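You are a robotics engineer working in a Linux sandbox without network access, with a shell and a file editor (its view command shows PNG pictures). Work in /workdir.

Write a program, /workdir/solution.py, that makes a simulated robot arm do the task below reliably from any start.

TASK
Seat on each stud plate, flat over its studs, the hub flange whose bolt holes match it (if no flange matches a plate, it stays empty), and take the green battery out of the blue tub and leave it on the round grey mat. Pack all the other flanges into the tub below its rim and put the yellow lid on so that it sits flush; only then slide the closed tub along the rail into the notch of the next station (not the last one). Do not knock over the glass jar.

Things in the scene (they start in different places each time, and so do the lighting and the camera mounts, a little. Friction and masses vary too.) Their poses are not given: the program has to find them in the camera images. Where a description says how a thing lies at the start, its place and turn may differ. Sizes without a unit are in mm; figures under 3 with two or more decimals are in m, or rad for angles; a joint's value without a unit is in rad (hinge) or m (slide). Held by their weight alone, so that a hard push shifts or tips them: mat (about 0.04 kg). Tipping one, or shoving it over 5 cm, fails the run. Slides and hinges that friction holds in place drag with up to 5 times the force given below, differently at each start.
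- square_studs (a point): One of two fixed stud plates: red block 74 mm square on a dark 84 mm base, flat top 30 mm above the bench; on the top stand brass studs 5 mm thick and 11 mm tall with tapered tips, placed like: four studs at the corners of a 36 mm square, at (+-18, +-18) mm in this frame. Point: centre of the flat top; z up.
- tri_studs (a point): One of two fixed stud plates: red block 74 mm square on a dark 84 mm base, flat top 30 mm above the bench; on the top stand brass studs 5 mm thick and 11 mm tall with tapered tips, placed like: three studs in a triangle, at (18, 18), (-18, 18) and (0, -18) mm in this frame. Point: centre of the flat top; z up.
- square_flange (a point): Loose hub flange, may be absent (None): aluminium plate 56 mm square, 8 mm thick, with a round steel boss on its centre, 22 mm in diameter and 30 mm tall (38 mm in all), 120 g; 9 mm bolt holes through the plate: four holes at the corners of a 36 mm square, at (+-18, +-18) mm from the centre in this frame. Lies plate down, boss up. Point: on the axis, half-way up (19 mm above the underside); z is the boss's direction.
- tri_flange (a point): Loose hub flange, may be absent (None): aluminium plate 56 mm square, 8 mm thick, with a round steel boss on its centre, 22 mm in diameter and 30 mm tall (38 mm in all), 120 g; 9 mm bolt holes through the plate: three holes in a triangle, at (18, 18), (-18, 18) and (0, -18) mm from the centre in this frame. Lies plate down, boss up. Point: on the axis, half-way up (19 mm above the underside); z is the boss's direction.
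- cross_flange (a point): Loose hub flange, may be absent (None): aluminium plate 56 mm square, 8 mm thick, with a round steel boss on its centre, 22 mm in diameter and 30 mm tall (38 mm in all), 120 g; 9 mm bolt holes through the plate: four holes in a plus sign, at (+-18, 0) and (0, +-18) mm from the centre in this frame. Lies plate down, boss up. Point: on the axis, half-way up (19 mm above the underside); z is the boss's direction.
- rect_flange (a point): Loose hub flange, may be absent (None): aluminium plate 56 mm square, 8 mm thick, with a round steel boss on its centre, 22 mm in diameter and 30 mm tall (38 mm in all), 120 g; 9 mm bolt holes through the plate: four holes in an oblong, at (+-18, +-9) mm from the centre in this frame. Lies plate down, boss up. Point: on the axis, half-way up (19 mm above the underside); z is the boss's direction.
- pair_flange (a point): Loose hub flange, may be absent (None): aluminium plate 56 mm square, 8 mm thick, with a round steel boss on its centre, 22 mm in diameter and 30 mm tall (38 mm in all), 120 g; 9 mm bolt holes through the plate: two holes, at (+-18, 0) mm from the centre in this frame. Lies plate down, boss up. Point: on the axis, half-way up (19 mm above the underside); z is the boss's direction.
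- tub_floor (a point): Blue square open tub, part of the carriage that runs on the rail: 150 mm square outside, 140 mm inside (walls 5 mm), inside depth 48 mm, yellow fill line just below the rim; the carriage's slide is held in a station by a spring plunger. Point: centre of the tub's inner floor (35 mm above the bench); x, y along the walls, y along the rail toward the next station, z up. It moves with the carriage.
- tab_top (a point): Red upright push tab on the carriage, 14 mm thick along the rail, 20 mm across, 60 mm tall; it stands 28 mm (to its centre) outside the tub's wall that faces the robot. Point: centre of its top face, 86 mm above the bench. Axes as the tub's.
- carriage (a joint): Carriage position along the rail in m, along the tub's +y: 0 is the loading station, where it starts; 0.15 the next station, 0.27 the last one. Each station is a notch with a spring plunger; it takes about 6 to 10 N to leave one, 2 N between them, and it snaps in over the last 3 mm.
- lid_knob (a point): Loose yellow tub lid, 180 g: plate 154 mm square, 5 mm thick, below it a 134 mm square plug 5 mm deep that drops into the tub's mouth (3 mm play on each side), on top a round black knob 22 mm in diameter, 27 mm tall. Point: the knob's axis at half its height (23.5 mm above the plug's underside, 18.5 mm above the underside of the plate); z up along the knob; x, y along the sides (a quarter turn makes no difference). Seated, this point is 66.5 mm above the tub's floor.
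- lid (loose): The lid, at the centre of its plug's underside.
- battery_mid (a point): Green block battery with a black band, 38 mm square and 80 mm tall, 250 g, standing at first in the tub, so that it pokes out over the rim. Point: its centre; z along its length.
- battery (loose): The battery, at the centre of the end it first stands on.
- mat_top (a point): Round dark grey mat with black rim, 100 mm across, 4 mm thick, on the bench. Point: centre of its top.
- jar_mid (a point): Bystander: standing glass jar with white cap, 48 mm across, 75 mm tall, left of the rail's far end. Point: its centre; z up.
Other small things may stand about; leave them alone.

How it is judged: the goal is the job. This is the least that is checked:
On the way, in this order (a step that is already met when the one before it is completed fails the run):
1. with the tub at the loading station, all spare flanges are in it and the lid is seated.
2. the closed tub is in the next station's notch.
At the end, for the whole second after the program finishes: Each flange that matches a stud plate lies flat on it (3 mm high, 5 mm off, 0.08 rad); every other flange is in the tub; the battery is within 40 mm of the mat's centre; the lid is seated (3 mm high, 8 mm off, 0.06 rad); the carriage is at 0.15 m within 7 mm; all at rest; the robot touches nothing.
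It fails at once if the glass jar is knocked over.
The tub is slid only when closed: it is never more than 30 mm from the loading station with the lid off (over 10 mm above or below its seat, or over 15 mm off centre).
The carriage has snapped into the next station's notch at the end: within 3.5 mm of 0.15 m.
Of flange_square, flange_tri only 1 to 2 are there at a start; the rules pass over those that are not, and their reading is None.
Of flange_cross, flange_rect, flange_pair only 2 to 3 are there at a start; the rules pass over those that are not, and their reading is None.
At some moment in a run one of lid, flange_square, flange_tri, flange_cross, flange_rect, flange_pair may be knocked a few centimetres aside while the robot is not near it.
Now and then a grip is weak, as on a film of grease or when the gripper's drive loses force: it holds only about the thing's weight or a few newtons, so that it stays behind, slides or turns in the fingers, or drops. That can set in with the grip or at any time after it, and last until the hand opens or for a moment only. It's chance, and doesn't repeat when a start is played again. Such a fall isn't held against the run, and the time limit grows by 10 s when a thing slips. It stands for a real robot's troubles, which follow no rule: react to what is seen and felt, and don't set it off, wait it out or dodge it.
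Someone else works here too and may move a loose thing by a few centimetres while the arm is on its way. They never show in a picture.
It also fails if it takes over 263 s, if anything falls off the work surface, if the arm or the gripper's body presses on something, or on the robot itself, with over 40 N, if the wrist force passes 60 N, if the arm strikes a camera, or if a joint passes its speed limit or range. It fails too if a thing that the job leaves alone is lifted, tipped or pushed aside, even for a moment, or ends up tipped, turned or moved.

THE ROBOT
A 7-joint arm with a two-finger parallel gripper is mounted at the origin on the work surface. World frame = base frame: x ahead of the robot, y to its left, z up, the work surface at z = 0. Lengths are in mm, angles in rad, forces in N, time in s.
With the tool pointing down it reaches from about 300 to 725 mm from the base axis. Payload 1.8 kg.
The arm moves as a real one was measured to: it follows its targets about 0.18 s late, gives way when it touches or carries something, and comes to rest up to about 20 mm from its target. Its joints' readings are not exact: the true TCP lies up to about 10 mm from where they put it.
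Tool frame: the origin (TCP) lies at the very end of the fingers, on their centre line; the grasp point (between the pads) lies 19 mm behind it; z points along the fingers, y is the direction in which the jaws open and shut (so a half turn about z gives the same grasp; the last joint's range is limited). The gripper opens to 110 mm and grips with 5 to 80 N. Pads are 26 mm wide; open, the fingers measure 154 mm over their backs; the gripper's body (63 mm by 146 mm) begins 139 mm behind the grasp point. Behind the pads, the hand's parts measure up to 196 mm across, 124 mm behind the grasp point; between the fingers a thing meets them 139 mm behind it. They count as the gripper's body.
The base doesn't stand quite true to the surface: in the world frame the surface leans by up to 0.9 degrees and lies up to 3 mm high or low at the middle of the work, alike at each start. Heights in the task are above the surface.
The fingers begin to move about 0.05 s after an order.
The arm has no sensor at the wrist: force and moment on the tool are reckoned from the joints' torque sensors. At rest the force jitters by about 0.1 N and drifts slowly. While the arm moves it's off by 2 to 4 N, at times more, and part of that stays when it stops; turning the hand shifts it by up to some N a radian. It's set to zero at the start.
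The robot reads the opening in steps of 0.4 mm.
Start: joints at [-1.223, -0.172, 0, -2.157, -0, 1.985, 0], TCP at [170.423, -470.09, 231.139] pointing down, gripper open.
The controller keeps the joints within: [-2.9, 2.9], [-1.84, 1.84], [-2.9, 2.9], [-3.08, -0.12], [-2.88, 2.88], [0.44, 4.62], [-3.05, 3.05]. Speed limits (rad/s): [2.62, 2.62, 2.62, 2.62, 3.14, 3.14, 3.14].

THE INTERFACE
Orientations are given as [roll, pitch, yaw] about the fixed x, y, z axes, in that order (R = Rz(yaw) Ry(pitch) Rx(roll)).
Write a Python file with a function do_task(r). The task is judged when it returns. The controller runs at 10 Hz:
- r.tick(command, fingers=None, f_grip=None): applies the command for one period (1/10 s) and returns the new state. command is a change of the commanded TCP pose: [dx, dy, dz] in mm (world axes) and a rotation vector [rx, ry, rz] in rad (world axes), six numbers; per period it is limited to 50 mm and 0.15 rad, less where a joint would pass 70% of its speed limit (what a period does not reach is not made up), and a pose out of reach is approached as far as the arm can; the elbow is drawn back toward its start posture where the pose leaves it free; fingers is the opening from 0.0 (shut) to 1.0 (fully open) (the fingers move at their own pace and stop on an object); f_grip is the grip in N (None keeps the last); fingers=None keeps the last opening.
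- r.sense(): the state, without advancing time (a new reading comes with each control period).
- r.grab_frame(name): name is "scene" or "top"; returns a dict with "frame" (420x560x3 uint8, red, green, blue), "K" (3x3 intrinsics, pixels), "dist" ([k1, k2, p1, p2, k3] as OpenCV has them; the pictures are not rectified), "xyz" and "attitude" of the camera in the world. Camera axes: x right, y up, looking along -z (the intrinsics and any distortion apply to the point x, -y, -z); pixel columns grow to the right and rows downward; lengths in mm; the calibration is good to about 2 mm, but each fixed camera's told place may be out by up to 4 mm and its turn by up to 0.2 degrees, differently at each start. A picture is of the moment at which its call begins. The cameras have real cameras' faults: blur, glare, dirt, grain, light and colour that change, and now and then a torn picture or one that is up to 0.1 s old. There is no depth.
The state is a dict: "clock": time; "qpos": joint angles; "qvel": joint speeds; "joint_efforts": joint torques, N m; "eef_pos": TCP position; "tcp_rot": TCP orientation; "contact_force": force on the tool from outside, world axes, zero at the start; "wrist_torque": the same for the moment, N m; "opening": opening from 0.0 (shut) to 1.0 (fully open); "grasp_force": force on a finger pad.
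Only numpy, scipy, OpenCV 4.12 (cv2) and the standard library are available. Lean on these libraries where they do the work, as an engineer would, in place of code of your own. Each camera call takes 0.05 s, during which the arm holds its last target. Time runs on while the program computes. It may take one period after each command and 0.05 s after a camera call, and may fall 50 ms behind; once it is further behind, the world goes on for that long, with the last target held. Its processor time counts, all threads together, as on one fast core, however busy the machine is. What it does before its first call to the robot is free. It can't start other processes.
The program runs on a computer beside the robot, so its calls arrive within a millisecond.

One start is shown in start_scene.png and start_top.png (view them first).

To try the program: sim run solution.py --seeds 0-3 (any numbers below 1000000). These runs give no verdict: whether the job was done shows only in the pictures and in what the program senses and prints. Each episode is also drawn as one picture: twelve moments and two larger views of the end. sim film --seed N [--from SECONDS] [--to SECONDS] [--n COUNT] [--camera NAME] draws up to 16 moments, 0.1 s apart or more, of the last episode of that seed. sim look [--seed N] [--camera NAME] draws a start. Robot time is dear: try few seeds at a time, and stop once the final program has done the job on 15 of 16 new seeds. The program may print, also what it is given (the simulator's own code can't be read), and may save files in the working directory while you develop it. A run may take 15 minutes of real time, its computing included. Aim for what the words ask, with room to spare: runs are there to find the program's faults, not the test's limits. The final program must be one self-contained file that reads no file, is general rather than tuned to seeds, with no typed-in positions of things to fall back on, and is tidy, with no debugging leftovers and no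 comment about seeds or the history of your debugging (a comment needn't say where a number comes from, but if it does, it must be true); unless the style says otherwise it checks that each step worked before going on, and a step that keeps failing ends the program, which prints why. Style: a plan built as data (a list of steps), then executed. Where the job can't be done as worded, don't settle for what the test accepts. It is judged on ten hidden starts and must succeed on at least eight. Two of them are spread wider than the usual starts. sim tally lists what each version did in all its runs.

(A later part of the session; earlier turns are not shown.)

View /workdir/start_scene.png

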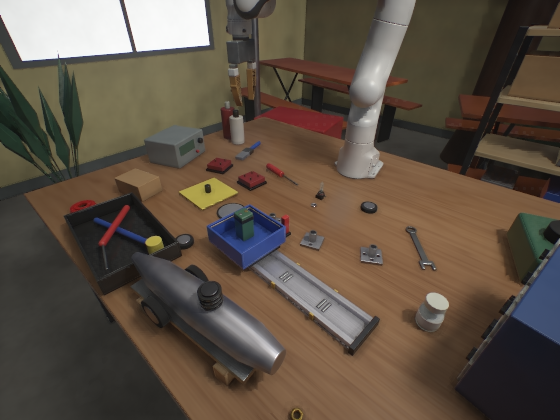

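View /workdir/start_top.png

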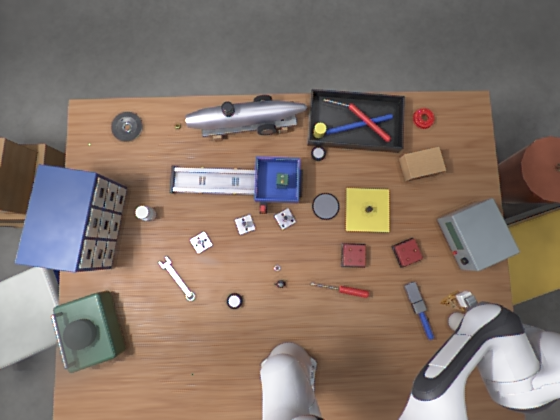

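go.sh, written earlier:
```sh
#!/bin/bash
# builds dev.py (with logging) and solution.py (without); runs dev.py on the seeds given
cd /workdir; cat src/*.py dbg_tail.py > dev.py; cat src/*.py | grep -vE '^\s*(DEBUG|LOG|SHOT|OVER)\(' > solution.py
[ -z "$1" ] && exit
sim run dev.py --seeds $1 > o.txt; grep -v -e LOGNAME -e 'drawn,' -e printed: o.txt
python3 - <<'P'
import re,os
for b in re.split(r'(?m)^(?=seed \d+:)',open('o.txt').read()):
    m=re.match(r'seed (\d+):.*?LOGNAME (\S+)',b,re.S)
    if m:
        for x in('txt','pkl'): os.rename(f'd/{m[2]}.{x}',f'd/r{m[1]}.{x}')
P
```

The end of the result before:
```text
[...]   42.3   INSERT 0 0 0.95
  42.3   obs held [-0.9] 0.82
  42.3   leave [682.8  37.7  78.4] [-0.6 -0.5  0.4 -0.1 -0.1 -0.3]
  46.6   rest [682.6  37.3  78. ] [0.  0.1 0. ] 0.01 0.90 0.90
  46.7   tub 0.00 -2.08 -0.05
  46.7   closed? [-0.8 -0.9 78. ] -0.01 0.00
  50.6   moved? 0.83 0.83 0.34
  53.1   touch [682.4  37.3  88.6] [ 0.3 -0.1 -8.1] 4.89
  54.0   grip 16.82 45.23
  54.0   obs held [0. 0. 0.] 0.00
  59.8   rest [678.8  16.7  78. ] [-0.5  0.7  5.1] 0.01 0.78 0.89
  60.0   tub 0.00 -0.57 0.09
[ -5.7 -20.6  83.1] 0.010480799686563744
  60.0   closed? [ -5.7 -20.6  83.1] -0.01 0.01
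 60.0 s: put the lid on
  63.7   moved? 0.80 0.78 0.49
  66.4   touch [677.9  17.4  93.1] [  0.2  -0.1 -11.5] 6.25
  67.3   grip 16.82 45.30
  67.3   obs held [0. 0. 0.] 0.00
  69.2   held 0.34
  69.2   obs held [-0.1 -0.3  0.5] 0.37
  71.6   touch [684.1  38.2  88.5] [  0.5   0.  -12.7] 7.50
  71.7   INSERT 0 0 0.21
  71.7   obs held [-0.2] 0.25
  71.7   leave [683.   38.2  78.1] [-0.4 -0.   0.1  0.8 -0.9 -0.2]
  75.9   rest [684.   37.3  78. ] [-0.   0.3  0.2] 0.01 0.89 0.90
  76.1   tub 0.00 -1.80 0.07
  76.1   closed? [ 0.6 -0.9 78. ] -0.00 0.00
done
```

```bash
cd /workdir && ./go.sh; awk 'length>100{print FNR": "$0}' solution.py; md5sum solution.py; sim run solution.py --seeds 104-107 | tee v2.txt | grep -v -e drawn -e printed:; python3 ends.py 104 105 106 107
```

View /workdir/b.png

```text
aa95712a60d3399fab08d3182fbb1737  solution.py
seed 104: ran (129.63 s, 3.68 s of it while the program computed)
  peaks (forces smoothed over 0.04 s; joint_speed as a share of its limit): {'wrist_N': 14.93, 'joint_speed': 0.39}; upsets: ['lid knocked at 27.2 s']
      2.3 s: put the battery on the mat
     16.6 s: pack the rect flange
     34.4 s: pack the pair flange
     50.4 s: seat the tri flange
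     71.8 s: seat the square flange
     90.2 s: put the lid on
    106.2 s: slide the tub
    128.3 s: done, and every step checked; the tub is 149.2 mm along the rail
seed 105: ran (132.73 s, 4.93 s of it while the program computed)
  peaks (forces smoothed over 0.04 s; joint_speed as a share of its limit): {'wrist_N': 15.16, 'joint_speed': 0.41}; upsets: ['flange_cross was moved 29 mm at 19.9 s', 'flange_cross knocked at 28.1 s']
      2.9 s: put the battery on the mat
     17.4 s: pack the pair flange
     37.3 s: pack the rect flange
     55.5 s: pack the cross flange
     73.7 s: seat the tri flange
     93.5 s: put the lid on
    109.6 s: slide the tub
    131.4 s: done, and every step checked; the tub is 149.9 mm along the rail
seed 106: ran (134.4 s, 4.5 s of it while the program computed)
  peaks (forces smoothed over 0.04 s; joint_speed as a share of its limit): {'wrist_N': 18.49, 'joint_speed': 0.34}; upsets: ['flange_tri knocked at 42.2 s']
      2.4 s: put the battery on the mat
     17.2 s: pack the rect flange
     36.1 s: pack the pair flange
     52.9 s: pack the cross flange
     72.7 s: seat the tri flange
     92.5 s: put the lid on
    108.8 s: slide the tub
    133.1 s: done, and every step checked; the tub is 150.1 mm along the rail
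seed 107: ran (132.57 s, 4.78 s of it while the program computed)
  peaks (forces smoothed over 0.04 s; joint_speed as a share of its limit): {'wrist_N': 14.24, 'joint_speed': 0.4}; upsets: ['flange_tri knocked at 48.0 s']
      2.5 s: put the battery on the mat
     17.5 s: pack the rect flange
     35.0 s: pack the pair flange
     53.7 s: pack the cross flange
     73.0 s: seat the tri flange
     92.5 s: put the lid on
    108.8 s: slide the tub
    131.3 s: done, and every step checked; the tub is 149.9 mm along the rail
4 run
```

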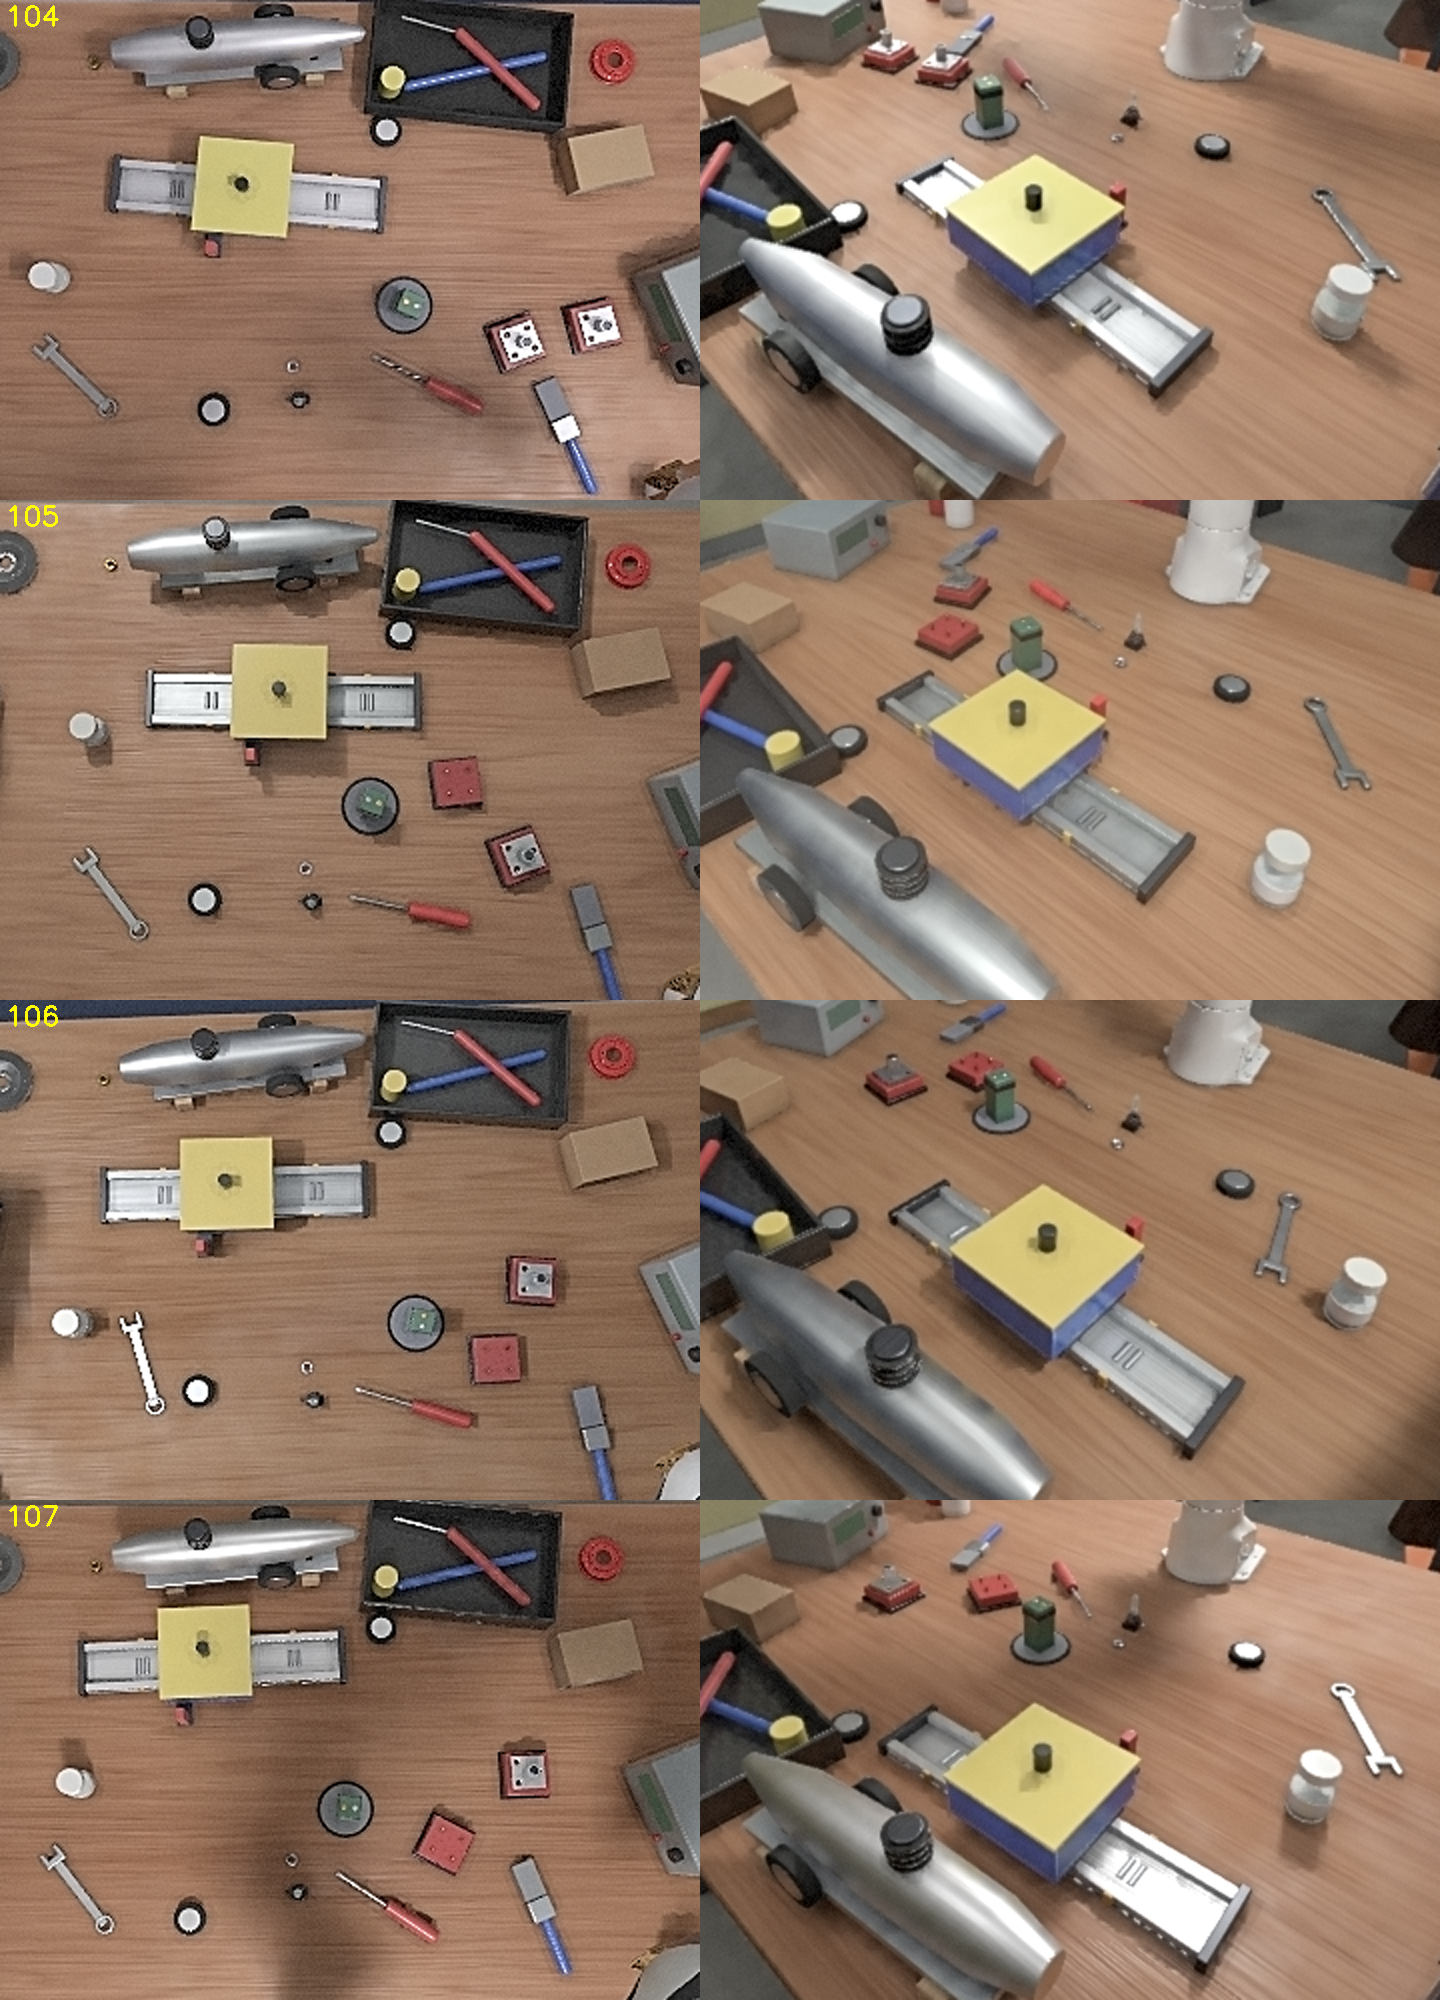

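```bash
cd /workdir && sim run solution.py --seeds 108-111 | tee v3.txt | grep -v -e drawn -e printed:; python3 ends.py 108 109 110 111
```

View /workdir/b.png

```text
seed 108: ran (154.19 s, 5.24 s of it while the program computed)
  peaks (forces smoothed over 0.04 s; joint_speed as a share of its limit): {'wrist_N': 12.94, 'joint_speed': 0.39}; upsets: ['flange_cross was moved 27 mm at 7.2 s', 'flange_tri knocked at 51.6 s']
      2.1 s: put the battery on the mat
     18.3 s: pack the pair flange
     36.2 s: pack the rect flange
     55.4 s: pack the cross flange
     74.3 s: seat the tri flange
     94.3 s: seat the square flange
    113.5 s: put the lid on
    130.3 s: slide the tub
    152.9 s: done, and every step checked; the tub is 149.6 mm along the rail
seed 109: ran (126.3 s, 5.5 s of it while the program computed)
  peaks (forces smoothed over 0.04 s; joint_speed as a share of its limit): {'wrist_N': 13.12, 'joint_speed': 0.37}
      2.3 s: put the battery on the mat
     18.2 s: pack the pair flange
     35.0 s: pack the pair flange
     51.3 s: pack the cross flange
     68.2 s: seat the square flange
     87.3 s: put the lid on
    103.8 s: slide the tub
    125.0 s: done, and every step checked; the tub is 151.1 mm along the rail
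seed 110: ran (245.95 s, 8.05 s of it while the program computed)
  peaks (forces smoothed over 0.04 s; joint_speed as a share of its limit): {'wrist_N': 16.41, 'joint_speed': 0.48}; upsets: ['flange_cross knocked at 45.7 s']
      2.5 s: put the battery on the mat
     17.9 s: pack the rect flange
     35.3 s: pack the rect flange
     52.7 s: pack the cross flange
             failed: it slipped out of the fingers
     64.9 s: pack the cross flange
     84.3 s: pack the cross flange
    101.9 s: pack the pair flange
    122.9 s: seat the square flange
    141.2 s: seat the tri flange
             failed: it slipped out of the fingers
    154.1 s: seat the tri flange
    172.9 s: seat the tri flange
    186.5 s: put the lid on
    202.9 s: put the lid on
    218.2 s: slide the tub
    244.7 s: done, and every step checked; the tub is 149.3 mm along the rail
seed 111: ran (134.25 s, 4.7 s of it while the program computed)
  peaks (forces smoothed over 0.04 s; joint_speed as a share of its limit): {'wrist_N': 14.93, 'joint_speed': 0.47}; upsets: ['lid knocked at 12.0 s']
      2.2 s: put the battery on the mat
     19.1 s: pack the cross flange
     35.8 s: pack the rect flange
     54.2 s: seat the tri flange
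     74.8 s: seat the square flange
     94.6 s: put the lid on
    111.2 s: slide the tub
    132.9 s: done, and every step checked; the tub is 150.1 mm along the rail
4 run
```

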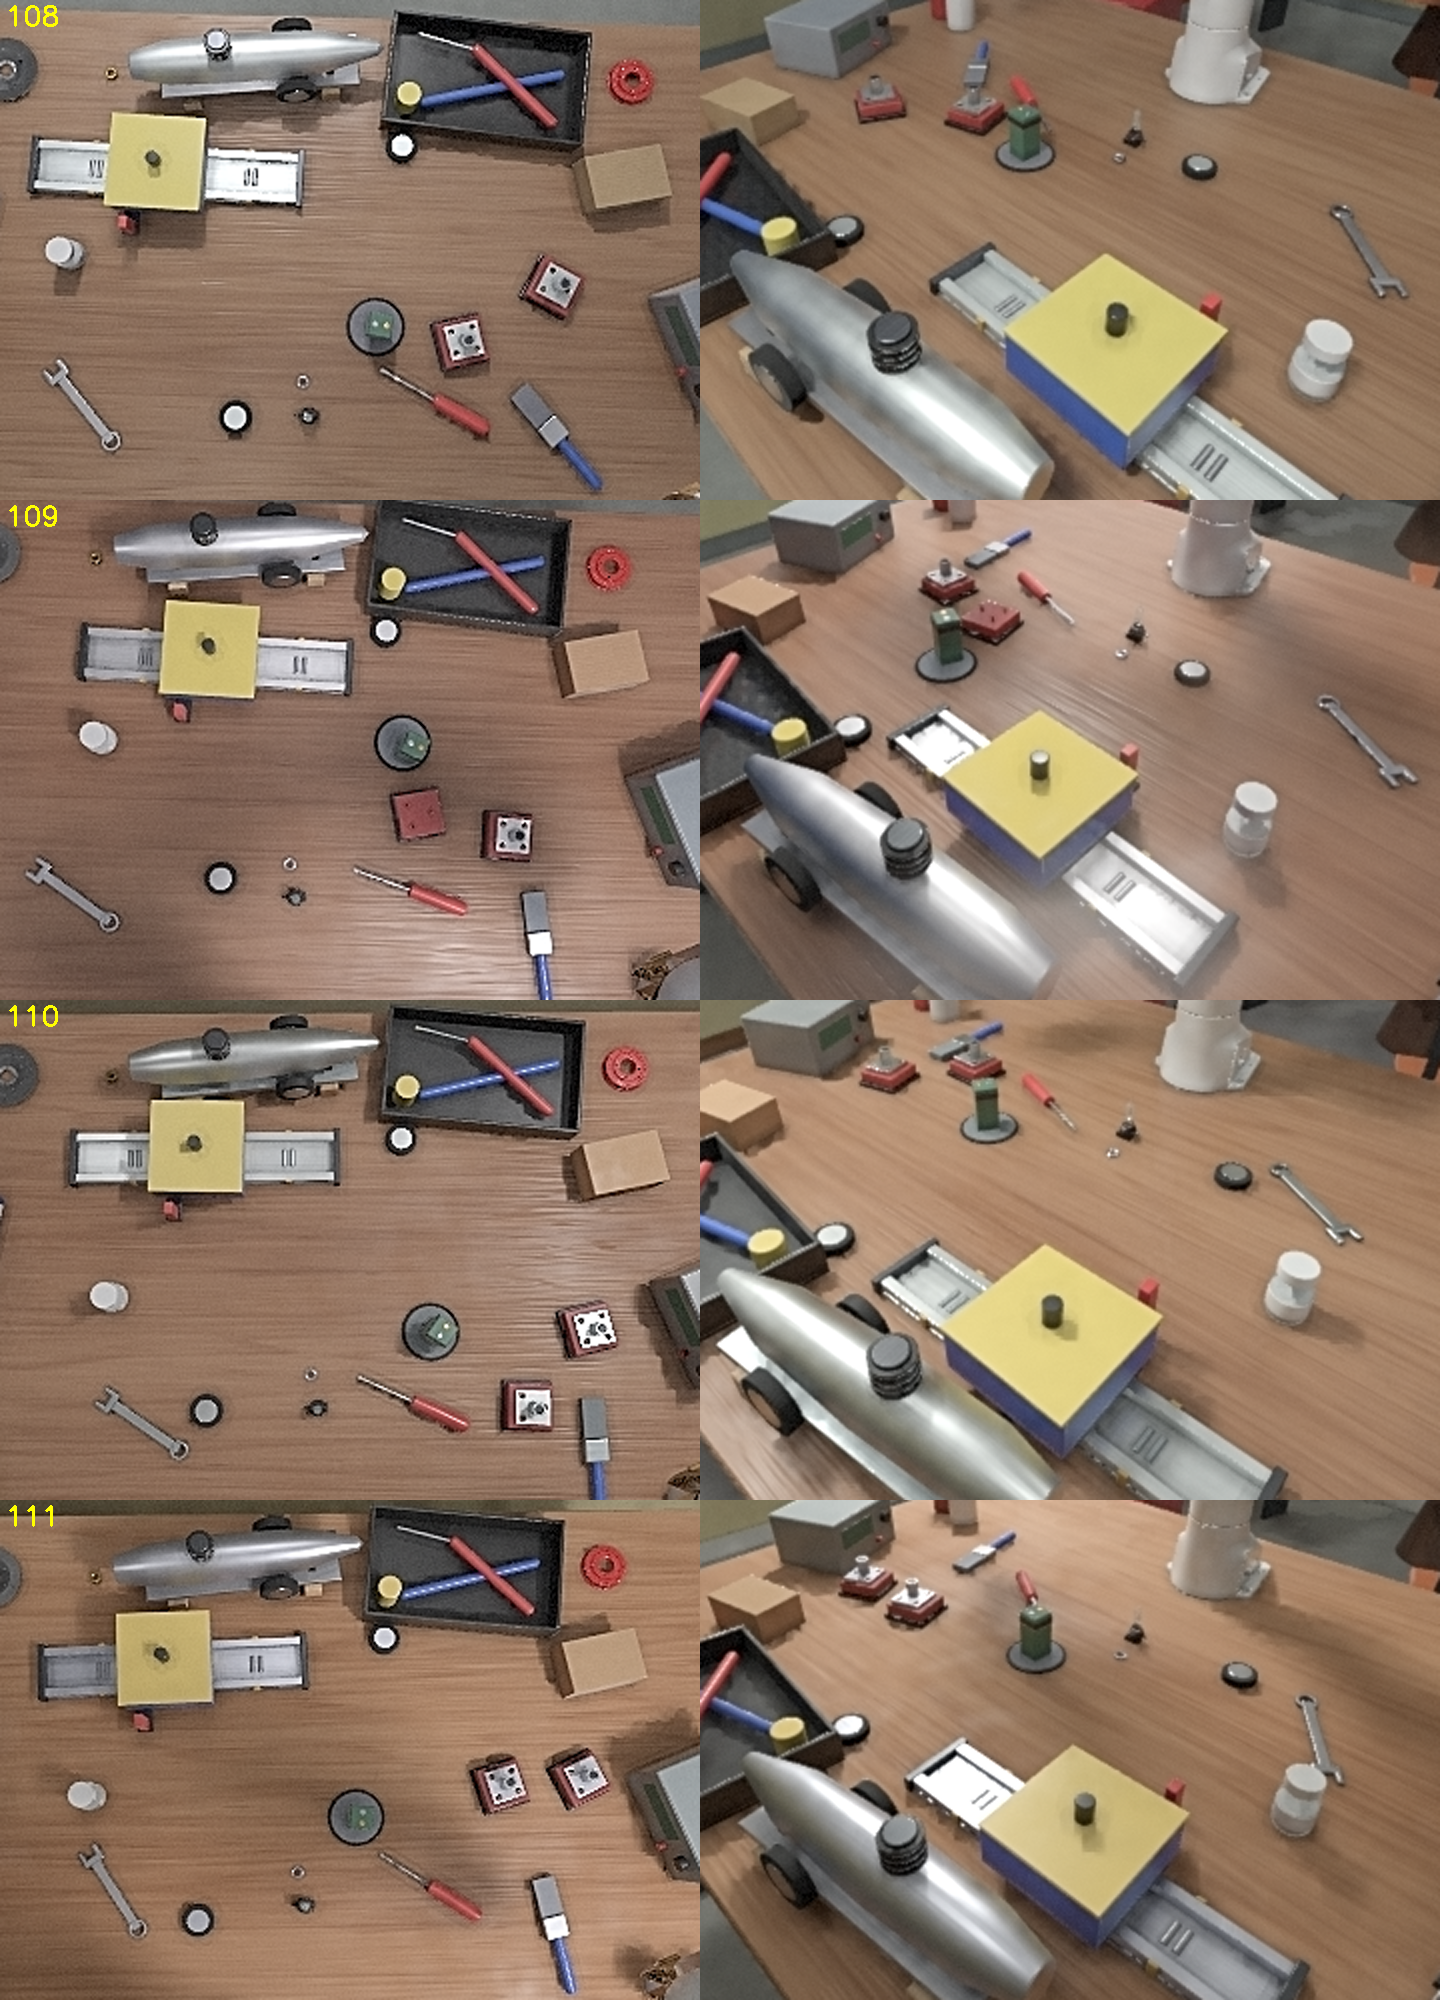

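```bash
cd /workdir && sim film --seed 110 --from 25 --to 35 --n 4 --camera top; cp $(ls -t pics/part_*_110.png | head -1) p110.png; sim film --seed 109 --from 25 --to 35 --n 4 --camera scene;  cp $(ls -t pics/part_*_109.png | head -1) p109.png; ./go.sh 110; grep -v -e cand -e settle -e '^ *[0-9.]*  *\[' -e nudge -e '   hand' d/r110.txt | cut -c1-110 | head -170
```

View /workdir/p110.png

```text
picture: /workdir/pics/part_2_110.png
picture: /workdir/pics/part_3_109.png
seed 110: ran (190.62 s, 7.97 s of it while the program computed)
  peaks (forces smoothed over 0.04 s; joint_speed as a share of its limit): {'wrist_N': 16.4, 'joint_speed': 0.48}; upsets: ['flange_cross knocked at 45.7 s']
      2.6 s: put the battery on the mat
     18.0 s: pack the rect flange
     35.6 s: pack the rect flange
     53.6 s: pack the cross flange
     73.1 s: pack the cross flange
     90.3 s: pack the pair flange
    110.5 s: seat the square flange
    129.7 s: seat the tri flange
    148.8 s: put the lid on
    165.6 s: slide the tub
    189.3 s: done, and every step checked; the tub is 149.9 mm along the rail
1 run
   0.8 plates [1.4 1.3]
   2.6   obs hand [ 8.8 -7.7] 1.65
  2.6 s: put the battery on the mat
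   6.6   obs hand [ 5.8 -0.2] 0.84
   6.6   moved? 0.85 0.70 0.44
   9.0   grip 36.44 39.08
   9.0   obs held [0. 0. 0.] 0.00
  12.4   obs hand [ 1.2 -1.7] 1.02
  14.6   touch [ 391.8 -176.    53.2] [ 0.1  0.1 -4.8] 5.29
  14.7   obs held [3.7] 2.08
  14.7   leave [ 392.9 -181.1    3.3] [ 0.8 -5.2 -0.7  0.   0.6  0. ]
  17.9   rest [ 392.8 -181.1    4. ] [-1.7 -3.8 -5.1] 0.02 0.62 0.67
  18.0   tub 0.00 0.08 -0.01
 18.0 s: pack the rect flange
  21.6   obs hand [ 0.2 -0.3] 0.18
  21.6   moved? 0.95 0.95 0.16
  23.6   touch [504.6  27.4   7.4] [-1.   0.  -4.9] 5.15
  23.7   obs hand [0.6] 0.36
  24.5   grip 18.92 35.54
  24.5   obs held [0. 0. 0.] 0.00
  27.7   obs hand [ 1.2 -0.2] 0.64
  27.7   held 0.64
  27.7   obs held [-0.2 -3.   1.1] 1.90
  30.8   touch [669.6 101.7  43.4] [ -1.6  -0.4 -10.6] 5.26
  30.9   obs held [-0.1] 0.05
  30.9   leave [669.3 101.3  35. ] [ 1.7  0.4  0.  -0.  -0.3  0. ]
  35.5   rest [673.6 100.   35. ] [-0.  -1.  -2.4] 0.02 0.74 0.84
  35.6   tub 0.00 0.09 0.06
 35.6 s: pack the rect flange
  39.4   obs hand [-0.1  0.3] 0.21
  39.4   moved? 0.97 0.97 0.04
  42.0   touch [673.9 100.1  43. ] [-0.3 -0.1 -7.5] 4.63
  42.1   obs hand [0.] 0.03
  42.8   grip 18.92 36.16
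  42.8   obs held [0. 0. 0.] 0.00
  44.7   obs hand [ 1.1 -0. ] 0.70
  44.7   held 0.60
  44.7   obs held [-0.6 -1.5 -2.2] 1.41
  47.9   touch [669.2 101.8  43.2] [ -1.2  -0.4 -12.4] 4.63
  48.0   obs held [0.1] 0.16
  48.0   leave [668.8 101.3  34.9] [ 1.3  0.4 -0.1  0.1 -0.4  0.1]
  52.5   rest [ 589.3 -244.    78. ] [-2.5  4.5  2.4] 0.18 0.50 0.52
  52.7   rest [670.7 101.   35. ] [-0.2 -0.9 -2. ] 0.02 0.72 0.83
  52.9   rest [397.1 211.    0. ] [ 4.5 -3.2  2.6] 0.40 0.12 0.34
  53.6   rest [399.6 266.6   0. ] [ 0.  -0.3 -0.9] 0.04 0.59 0.58
  53.6   tub 0.00 0.12 0.03
 53.6 s: pack the cross flange
  58.0   obs hand [ 2.  -1.1] 1.02
  58.1   moved? 0.88 0.89 0.16
  60.1   touch [400.5 267.    5.7] [-0.9 -0.4 -3.1] 6.25
  60.2   obs hand [2.3] 1.78
  61.0   grip 18.92 35.39
  61.0   obs held [0. 0. 0.] 0.00
  65.2   obs hand [0.8 0.3] 0.49
  65.2   held 0.58
  65.2   obs held [-0.5  0.  -0.2] 0.23
  68.2   touch [670.3  34.6  44.2] [ -1.3  -0.3 -12.1] 5.24
  68.3   obs held [-1.5] 1.26
  68.3   leave [668.4  35.8  35.5] [ 1.  -0.1  0.5  0.  -0.3 -0. ]
  72.8   rest [ 604.4 -258.4    0. ] [ 0.5 -0.4 -0.6] 0.02 0.85 0.84
  73.0   rest [673.8  34.1  35. ] [-1.1 -1.4 -2.2] 0.01 0.53 0.62
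  73.1   tub 0.00 0.02 0.02
 73.1 s: pack the cross flange
  77.3   obs hand [-0.1  0.9] 0.60
  77.4   moved? 0.82 0.77 0.06
  79.7   touch [674.7  34.4  43.4] [-0.9 -0.2 -3.9] 5.87
  79.8   obs hand [-0.3] 0.32
  80.5   grip 18.92 35.56
  80.5   obs held [0. 0. 0.] 0.00
  82.3   obs hand [0.2 0.4] 0.29
  82.3   held 0.48
  82.3   obs held [-0.7 -1.5  1.2] 1.24
  85.1   touch [667.9  36.1  43.7] [-0.6 -0.  -6.5] 4.30
  85.2   obs held [0.] 0.03
  85.2   leave [668.2  36.   35. ] [ 0.8  0.  -0.   0.  -0.2 -0. ]
  90.2   rest [670.  36.  35.] [-0.7 -0.9 -2. ] 0.03 0.54 0.00
  90.3   tub 0.00 0.04 0.06
 90.3 s: pack the pair flange
  95.3   obs hand [ 0.6 -1.8] 1.08
  95.3   moved? 0.89 0.89 0.12
  97.7   touch [377.9 440.4   5.6] [-1.1 -0.5 -5. ] 6.26
  97.8   obs hand [2.5] 2.05
  98.6   grip 18.92 35.55
  98.6   obs held [0. 0. 0.] 0.00
 102.3   obs hand [0.  0.4] 0.27
 102.4   held 0.72
 102.4   obs held [-0.5 -4.  -7. ] 3.37
 105.5   touch [731.   36.7  43.8] [ -0.8  -0.1 -13.5] 5.77
 105.6   obs held [-1.] 0.82
 105.6   leave [729.9  35.6  35.3] [ 0.5 -0.2  0.3  0.  -0.3 -0. ]
 110.3   rest [ 393.7 -179.3    4. ] [-2.6 -5.1 -5.1] 0.02 0.58 0.69
 110.4   rest [734.3  39.3  35. ] [-0.2 -0.3 -1.4] 0.02 0.79 0.84
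 110.4   tub 0.00 0.02 0.04
110.5 s: seat the square flange
 114.4   obs hand [ 0.3 -0.7] 0.50
 114.5   moved? 0.93 0.93 1.37
 116.6   touch [485.6 160.2   7.6] [-0.8 -0.4 -3.1] 7.92
 116.7   obs hand [0.4] 0.39
 117.5   grip 18.92 35.14
 117.5   obs held [0. 0. 0.] 0.00
 119.4   obs hand [ 0.9 -0.6] 0.74
 119.4   held 0.67
 119.4   obs held [ 1.1 -3.9 -0.4] 2.81
 123.3   obs hand [-3.3  0.3] 1.59
 123.3   held 0.63
 123.3   obs held [-4.8  0.9 -3.3] 2.47
 126.6   touch [ 394.3 -439.    37.9] [ -0.9   1.1 -13.9] 7.85
 126.7   INSERT 0 0 -0.56
 126.7   obs held [0.6] 0.44
 126.7   leave [ 395.7 -440.4   29.8] [ 1.1 -0.9 -0.2 -0.3 -0.3 -0. ]
 129.7   tub 0.00 -0.01 0.03
129.7 s: seat the tri flange
 134.1   obs hand [ 1.2 -2.1] 1.55
 134.2   moved? 0.84 0.86 0.25
 136.2   touch [354.3 326.6   6.8] [-0.7 -0.6 -4.2] 4.75
 136.3   obs hand [1.3] 1.34
 137.1   grip 18.92 35.39
 137.1   obs held [0. 0. 0.] 0.00
 138.8   obs hand [ 0.8 -2. ] 1.58
 138.9   held 0.51
 138.9   obs held [ 5.8 -3.3 -3. ] 4.69
 143.1   obs hand [-1.  -1.1] 0.90
 143.1   held 0.46
 143.2   obs held [  0.4   2.7 -11.3] 2.38
 145.9   touch [ 267.3 -326.7   37.8] [-0.   0.7 -7.5] 8.90
 146.0   INSERT 0 0 -0.97
 146.0   obs held [1.] 0.59
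 146.0   leave [ 269.1 -330.2   29.8] [ 0.3 -0.6 -0.2 -0.1 -0.2 -0.1]
 148.8   tub 0.00 0.02 0.01
 148.8   closed? [ -93.2 -327.     0. ] 0.68 0.00
148.8 s: put the lid on
 151.9   obs hand [0.3 1.2] 0.87
 152.0   moved? 0.82 0.89 0.40
 154.3   touch [ 604.6 -258.3   11.1] [-0.2 -0.1 -4.5] 4.06
 154.4   obs hand [-1.] 1.04
 155.2   grip 18.57 45.38
 155.2   obs held [0. 0. 0.] 0.00
 158.2   obs hand [0.3 0.6] 0.42
 158.3   held 0.75
 158.3   obs held [ 0.8 -0.1  0.4] 0.64
 160.9   touch [699.1  68.4  88.6] [  0.5   0.3 -12.4] 7.30
 161.0   INSERT 0 0 -0.08
 161.0   obs held [0.1] 0.08
 161.0   leave [698.  68.  78.] [-0.5 -0.3 -0.  -0.1 -0.1 -0. ]
 165.5   rest [697.9  67.3  78. ] [-0.4 -1.3 -1.8] 0.03 0.88 0.90
 165.6   tub 0.00 0.00 -0.05
 165.6   closed? [-0.9 -2.4 76.2] 0.00 0.03
 165.6   travel 0.00
165.6 s: slide the tub
 169.4   obs hand [ 0.6 -0.1] 0.35
 169.5   moved? 0.83 0.82 0.07
 172.1   grip 11.56 49.92
 184.2   slid 149.93 [ 0.8 -1.5 -1.7]
 189.2   rest [698.8 218.8  78. ] [-1.  -0.8 -2.1] 0.00 0.85 0.88
 189.3   tub 149.93 149.93 150.91
 189.3   closed? [-0.1  0.5 78. ] -0.00 0.00
 189.3   travel 149.93
189.3 s: done, and every step checked; the tub is 149.9 mm along the rail
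```

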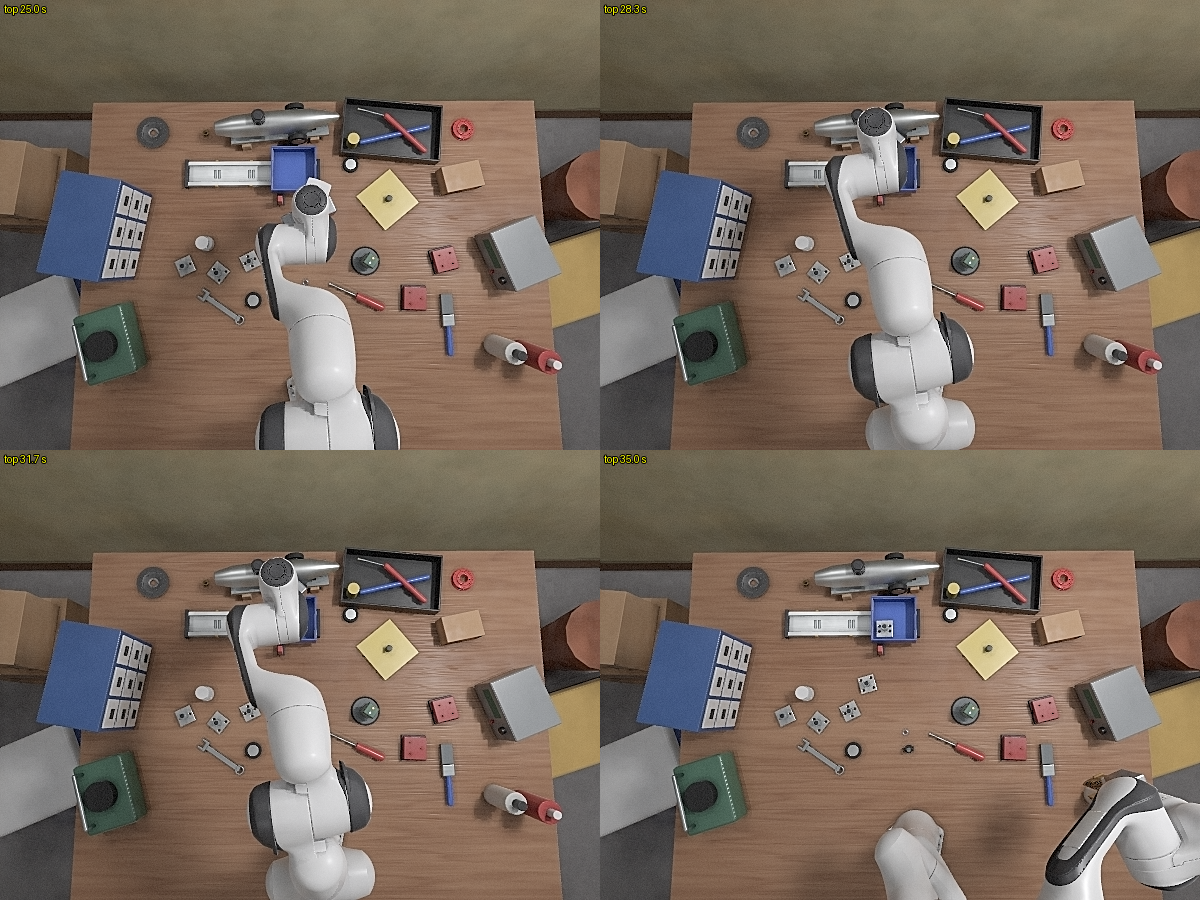

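```bash
cd /workdir && cp d/r110.pkl d/rA110.pkl; python3 - <<'P'
s=open('src/b_world.py').read()
a=s.index("    def find_lid"); b=s.index("    def find_battery")
s=s[:a]+'''    def find_lid(self):
        """The lid, on the bench or on the tub."""
        guesses = [lid for z in (0, LID_SEAT)
                   for lid in locate(LID, self.views, "yellow", z + 10, oblong(154, 154), base=z)
                   if z == 0 or self.over_tub(lid.pos, 150)]
        return self.follow("lid", best_of([fit(lid, self.views) for lid in guesses], "lid")[0])

'''+s[b:]
s=s.replace('''        lifted = abs(free.pos[2] - flat.pos[2]) + lean * radius
''','''        rise = free.pos[2] - flat.pos[2]
        lifted = max(rise, -rise - 4) + lean * radius  # A little below the support is noise.
''')
open('src/b_world.py','w').write(s)
s=open('src/d_task.py').read()
s=s.replace(".min() > -1.5",".min() > -5")
s=s.replace('''        spot = world.tub.point((*min(SLOTS, key=crowding), TUB_FLOOR))
''','''        slot = np.array(min(SLOTS, key=crowding))
        if world.over_tub(world.loose[name].pos):  # A second try keeps further from the others.
            slot += np.sign(slot) * min(crowding(slot), 4)
        spot = world.tub.point((*slot, TUB_FLOOR))
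''')
open('src/d_task.py','w').write(s)
P
cat > t13.py <<'P'
import t2
from t2 import *
for s in sys.argv[1:]:
    L,S,O=pickle.load(open(f'd/r{s}.pkl','rb'));V=[View(Camera.told(f),f['frame']) for _,_,f in S[:2]];W=World(V)
    for i in [i for i,x in enumerate(S[:-1]) if x[1]=='top']:
        W.views=[View(v.camera,S[i+k][2]['frame']) for k,v in enumerate(V)]
        g=[l for z in(0,LID_SEAT) for l in locate(LID,W.views,'yellow',z+10,oblong(154,154),base=z)]
        if g and W.tub.local(g[-1].pos)[1]>100: W.tub=replace(W.tub,pos=W.tub.point((0,150,0)))
        lid=W.loose['lid']=W.seen['lid']=W.find_lid()
        print(s,int(S[i][0]),np.array([l.match for l in g]),[np.array([l.match for l in locate(LID,[v],'yellow',lid.pos[2]+10,oblong(154,154))]) for v in W.views],W.tub.local(lid.pos),round(lid.tilt,3),round(lid.match,2))
P
OMP_NUM_THREADS=1 python3 t13.py A110 101 11 9; python3 at.py 110,52,600,-258,400 110,35,600,-258,400
```

View /workdir/a.png

```text
A110 0 [0.55 0.31] [array([0.59]), array([0.52])] [ -93.18 -327.02    0.  ] 0.0 0.85
A110 17 [0.56 0.31] [array([0.59]), array([0.53])] [ -93.2  -326.99    0.  ] 0.0 0.85
A110 35 [0.56 0.31] [array([0.58]), array([0.55])] [ -93.19 -327.01    0.  ] 0.0 0.85
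A110 52 [0.29 0.33] [array([0.58]), array([0.44])] [ -93.18 -327.01    0.  ] 0.0 0.84
A110 72 [0.38 0.32] [array([0.59]), array([0.44])] [ -93.19 -327.03    0.  ] 0.0 0.85
A110 89 [0.58 0.31] [array([0.59]), array([0.58])] [ -93.2 -327.     0. ] 0.0 0.85
A110 109 [0.59 0.32] [array([0.59]), array([0.6])] [ -93.2  -326.98    0.  ] 0.0 0.86
A110 129 [0.58 0.31] [array([0.6]), array([0.56])] [ -93.2  -327.03    0.  ] 0.0 0.85
A110 148 [0.4  0.33] [array([0.6]), array([0.45])] [ -93.18 -327.      0.  ] 0.0 0.85
A110 165 [0.29 0.75] [array([0.86]), array([0.67])] [-0.52 -0.95 78.  ] 0.0 0.88
A110 188 [0.34 0.86] [array([0.88]), array([0.89])] [-0.07  0.41 78.  ] 0.0 0.85
101 0 [0.79 0.4 ] [array([0.88]), array([0.75])] [ -63.37 -304.07    0.  ] 0.0 0.9
101 17 [0.8 0.4] [array([0.88]), array([0.75])] [ -63.27 -304.13    0.  ] 0.0 0.89
101 29 [0.64 0.39] [array([0.85]), array([0.44])] [ -95.35 -190.82    0.  ] 0.0 0.88
101 46 [0.23 0.58] [array([0.88]), array([0.29])] [-0.86 -0.87 78.  ] 0.0 0.9
101 59 [0.22 0.6 ] [array([0.85]), array([0.41])] [ -5.63 -20.64  83.14] 0.012 0.89
101 75 [0.23 0.61] [array([0.87]), array([0.36])] [ 0.55 -0.95 78.  ] 0.0 0.9
11 0 [0.63 0.36] [array([0.49]), array([0.86])] [  44.78 -342.29    0.  ] 0.0 0.8
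11 17 [0.49 0.35] [array([0.21]), array([0.87])] [  44.79 -342.36    0.  ] 0.0 0.84
11 35 [0.68 0.36] [array([0.52]), array([0.86])] [  44.63 -342.38    0.  ] 0.0 0.83
11 36 [0.47 0.35] [array([], dtype=float64), array([0.86])] [  44.84 -342.3     0.  ] 0.0 0.83
11 54 [0.46 0.35] [array([], dtype=float64), array([0.86])] [  44.85 -342.32    0.  ] 0.0 0.85
11 70 [0.45 0.35] [array([], dtype=float64), array([0.86])] [  44.87 -342.36    0.  ] 0.0 0.85
11 92 [0.55 0.33] [array([0.29]), array([0.86])] [  44.83 -342.26    0.  ] 0.0 0.84
11 102 [0.68 0.35] [array([0.53]), array([0.86])] [  51.98 -344.37    0.  ] 0.0 0.87
11 104 [0.44 0.35] [array([], dtype=float64), array([0.85])] [  52.08 -344.41    0.  ] 0.0 0.86
11 120 [0.25 0.66] [array([0.58]), array([0.75])] [-0.74  0.02 78.  ] 0.0 0.87
11 122 [0.27 0.66] [array([0.57]), array([0.75])] [-0.87  0.04 78.  ] 0.0 0.87
11 123 [0.21 0.45] [array([], dtype=float64), array([0.75])] [-0.66  0.26 78.  ] 0.0 0.85
11 145 [0.24 0.42] [array([], dtype=float64), array([0.73])] [-2.07  0.23 78.  ] 0.0 0.84
9 0 [0.69 0.31] [array([0.58]), array([0.82])] [ -55.52 -242.74    0.  ] 0.0 0.85
9 16 [0.69 0.31] [array([0.57]), array([0.82])] [ -55.56 -242.66    0.  ] 0.0 0.84
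9 33 [0.7  0.32] [array([0.58]), array([0.83])] [ -55.55 -242.66    0.  ] 0.0 0.85
9 53 [0.69 0.31] [array([0.58]), array([0.82])] [ -55.56 -242.6     0.  ] 0.0 0.85
9 72 [0.69 0.31] [array([0.58]), array([0.82])] [ -55.6  -242.77    0.  ] 0.0 0.85
9 90 [0.69 0.31] [array([0.56]), array([0.82])] [ -55.61 -242.84    0.  ] 0.0 0.86
9 106 [0.23 0.63] [array([0.5]), array([0.8])] [-0.51 -0.41 78.  ] 0.0 0.85
9 129 [0.21 0.61] [array([0.4]), array([0.85])] [-0.62 -1.29 78.  ] 0.0 0.84
```

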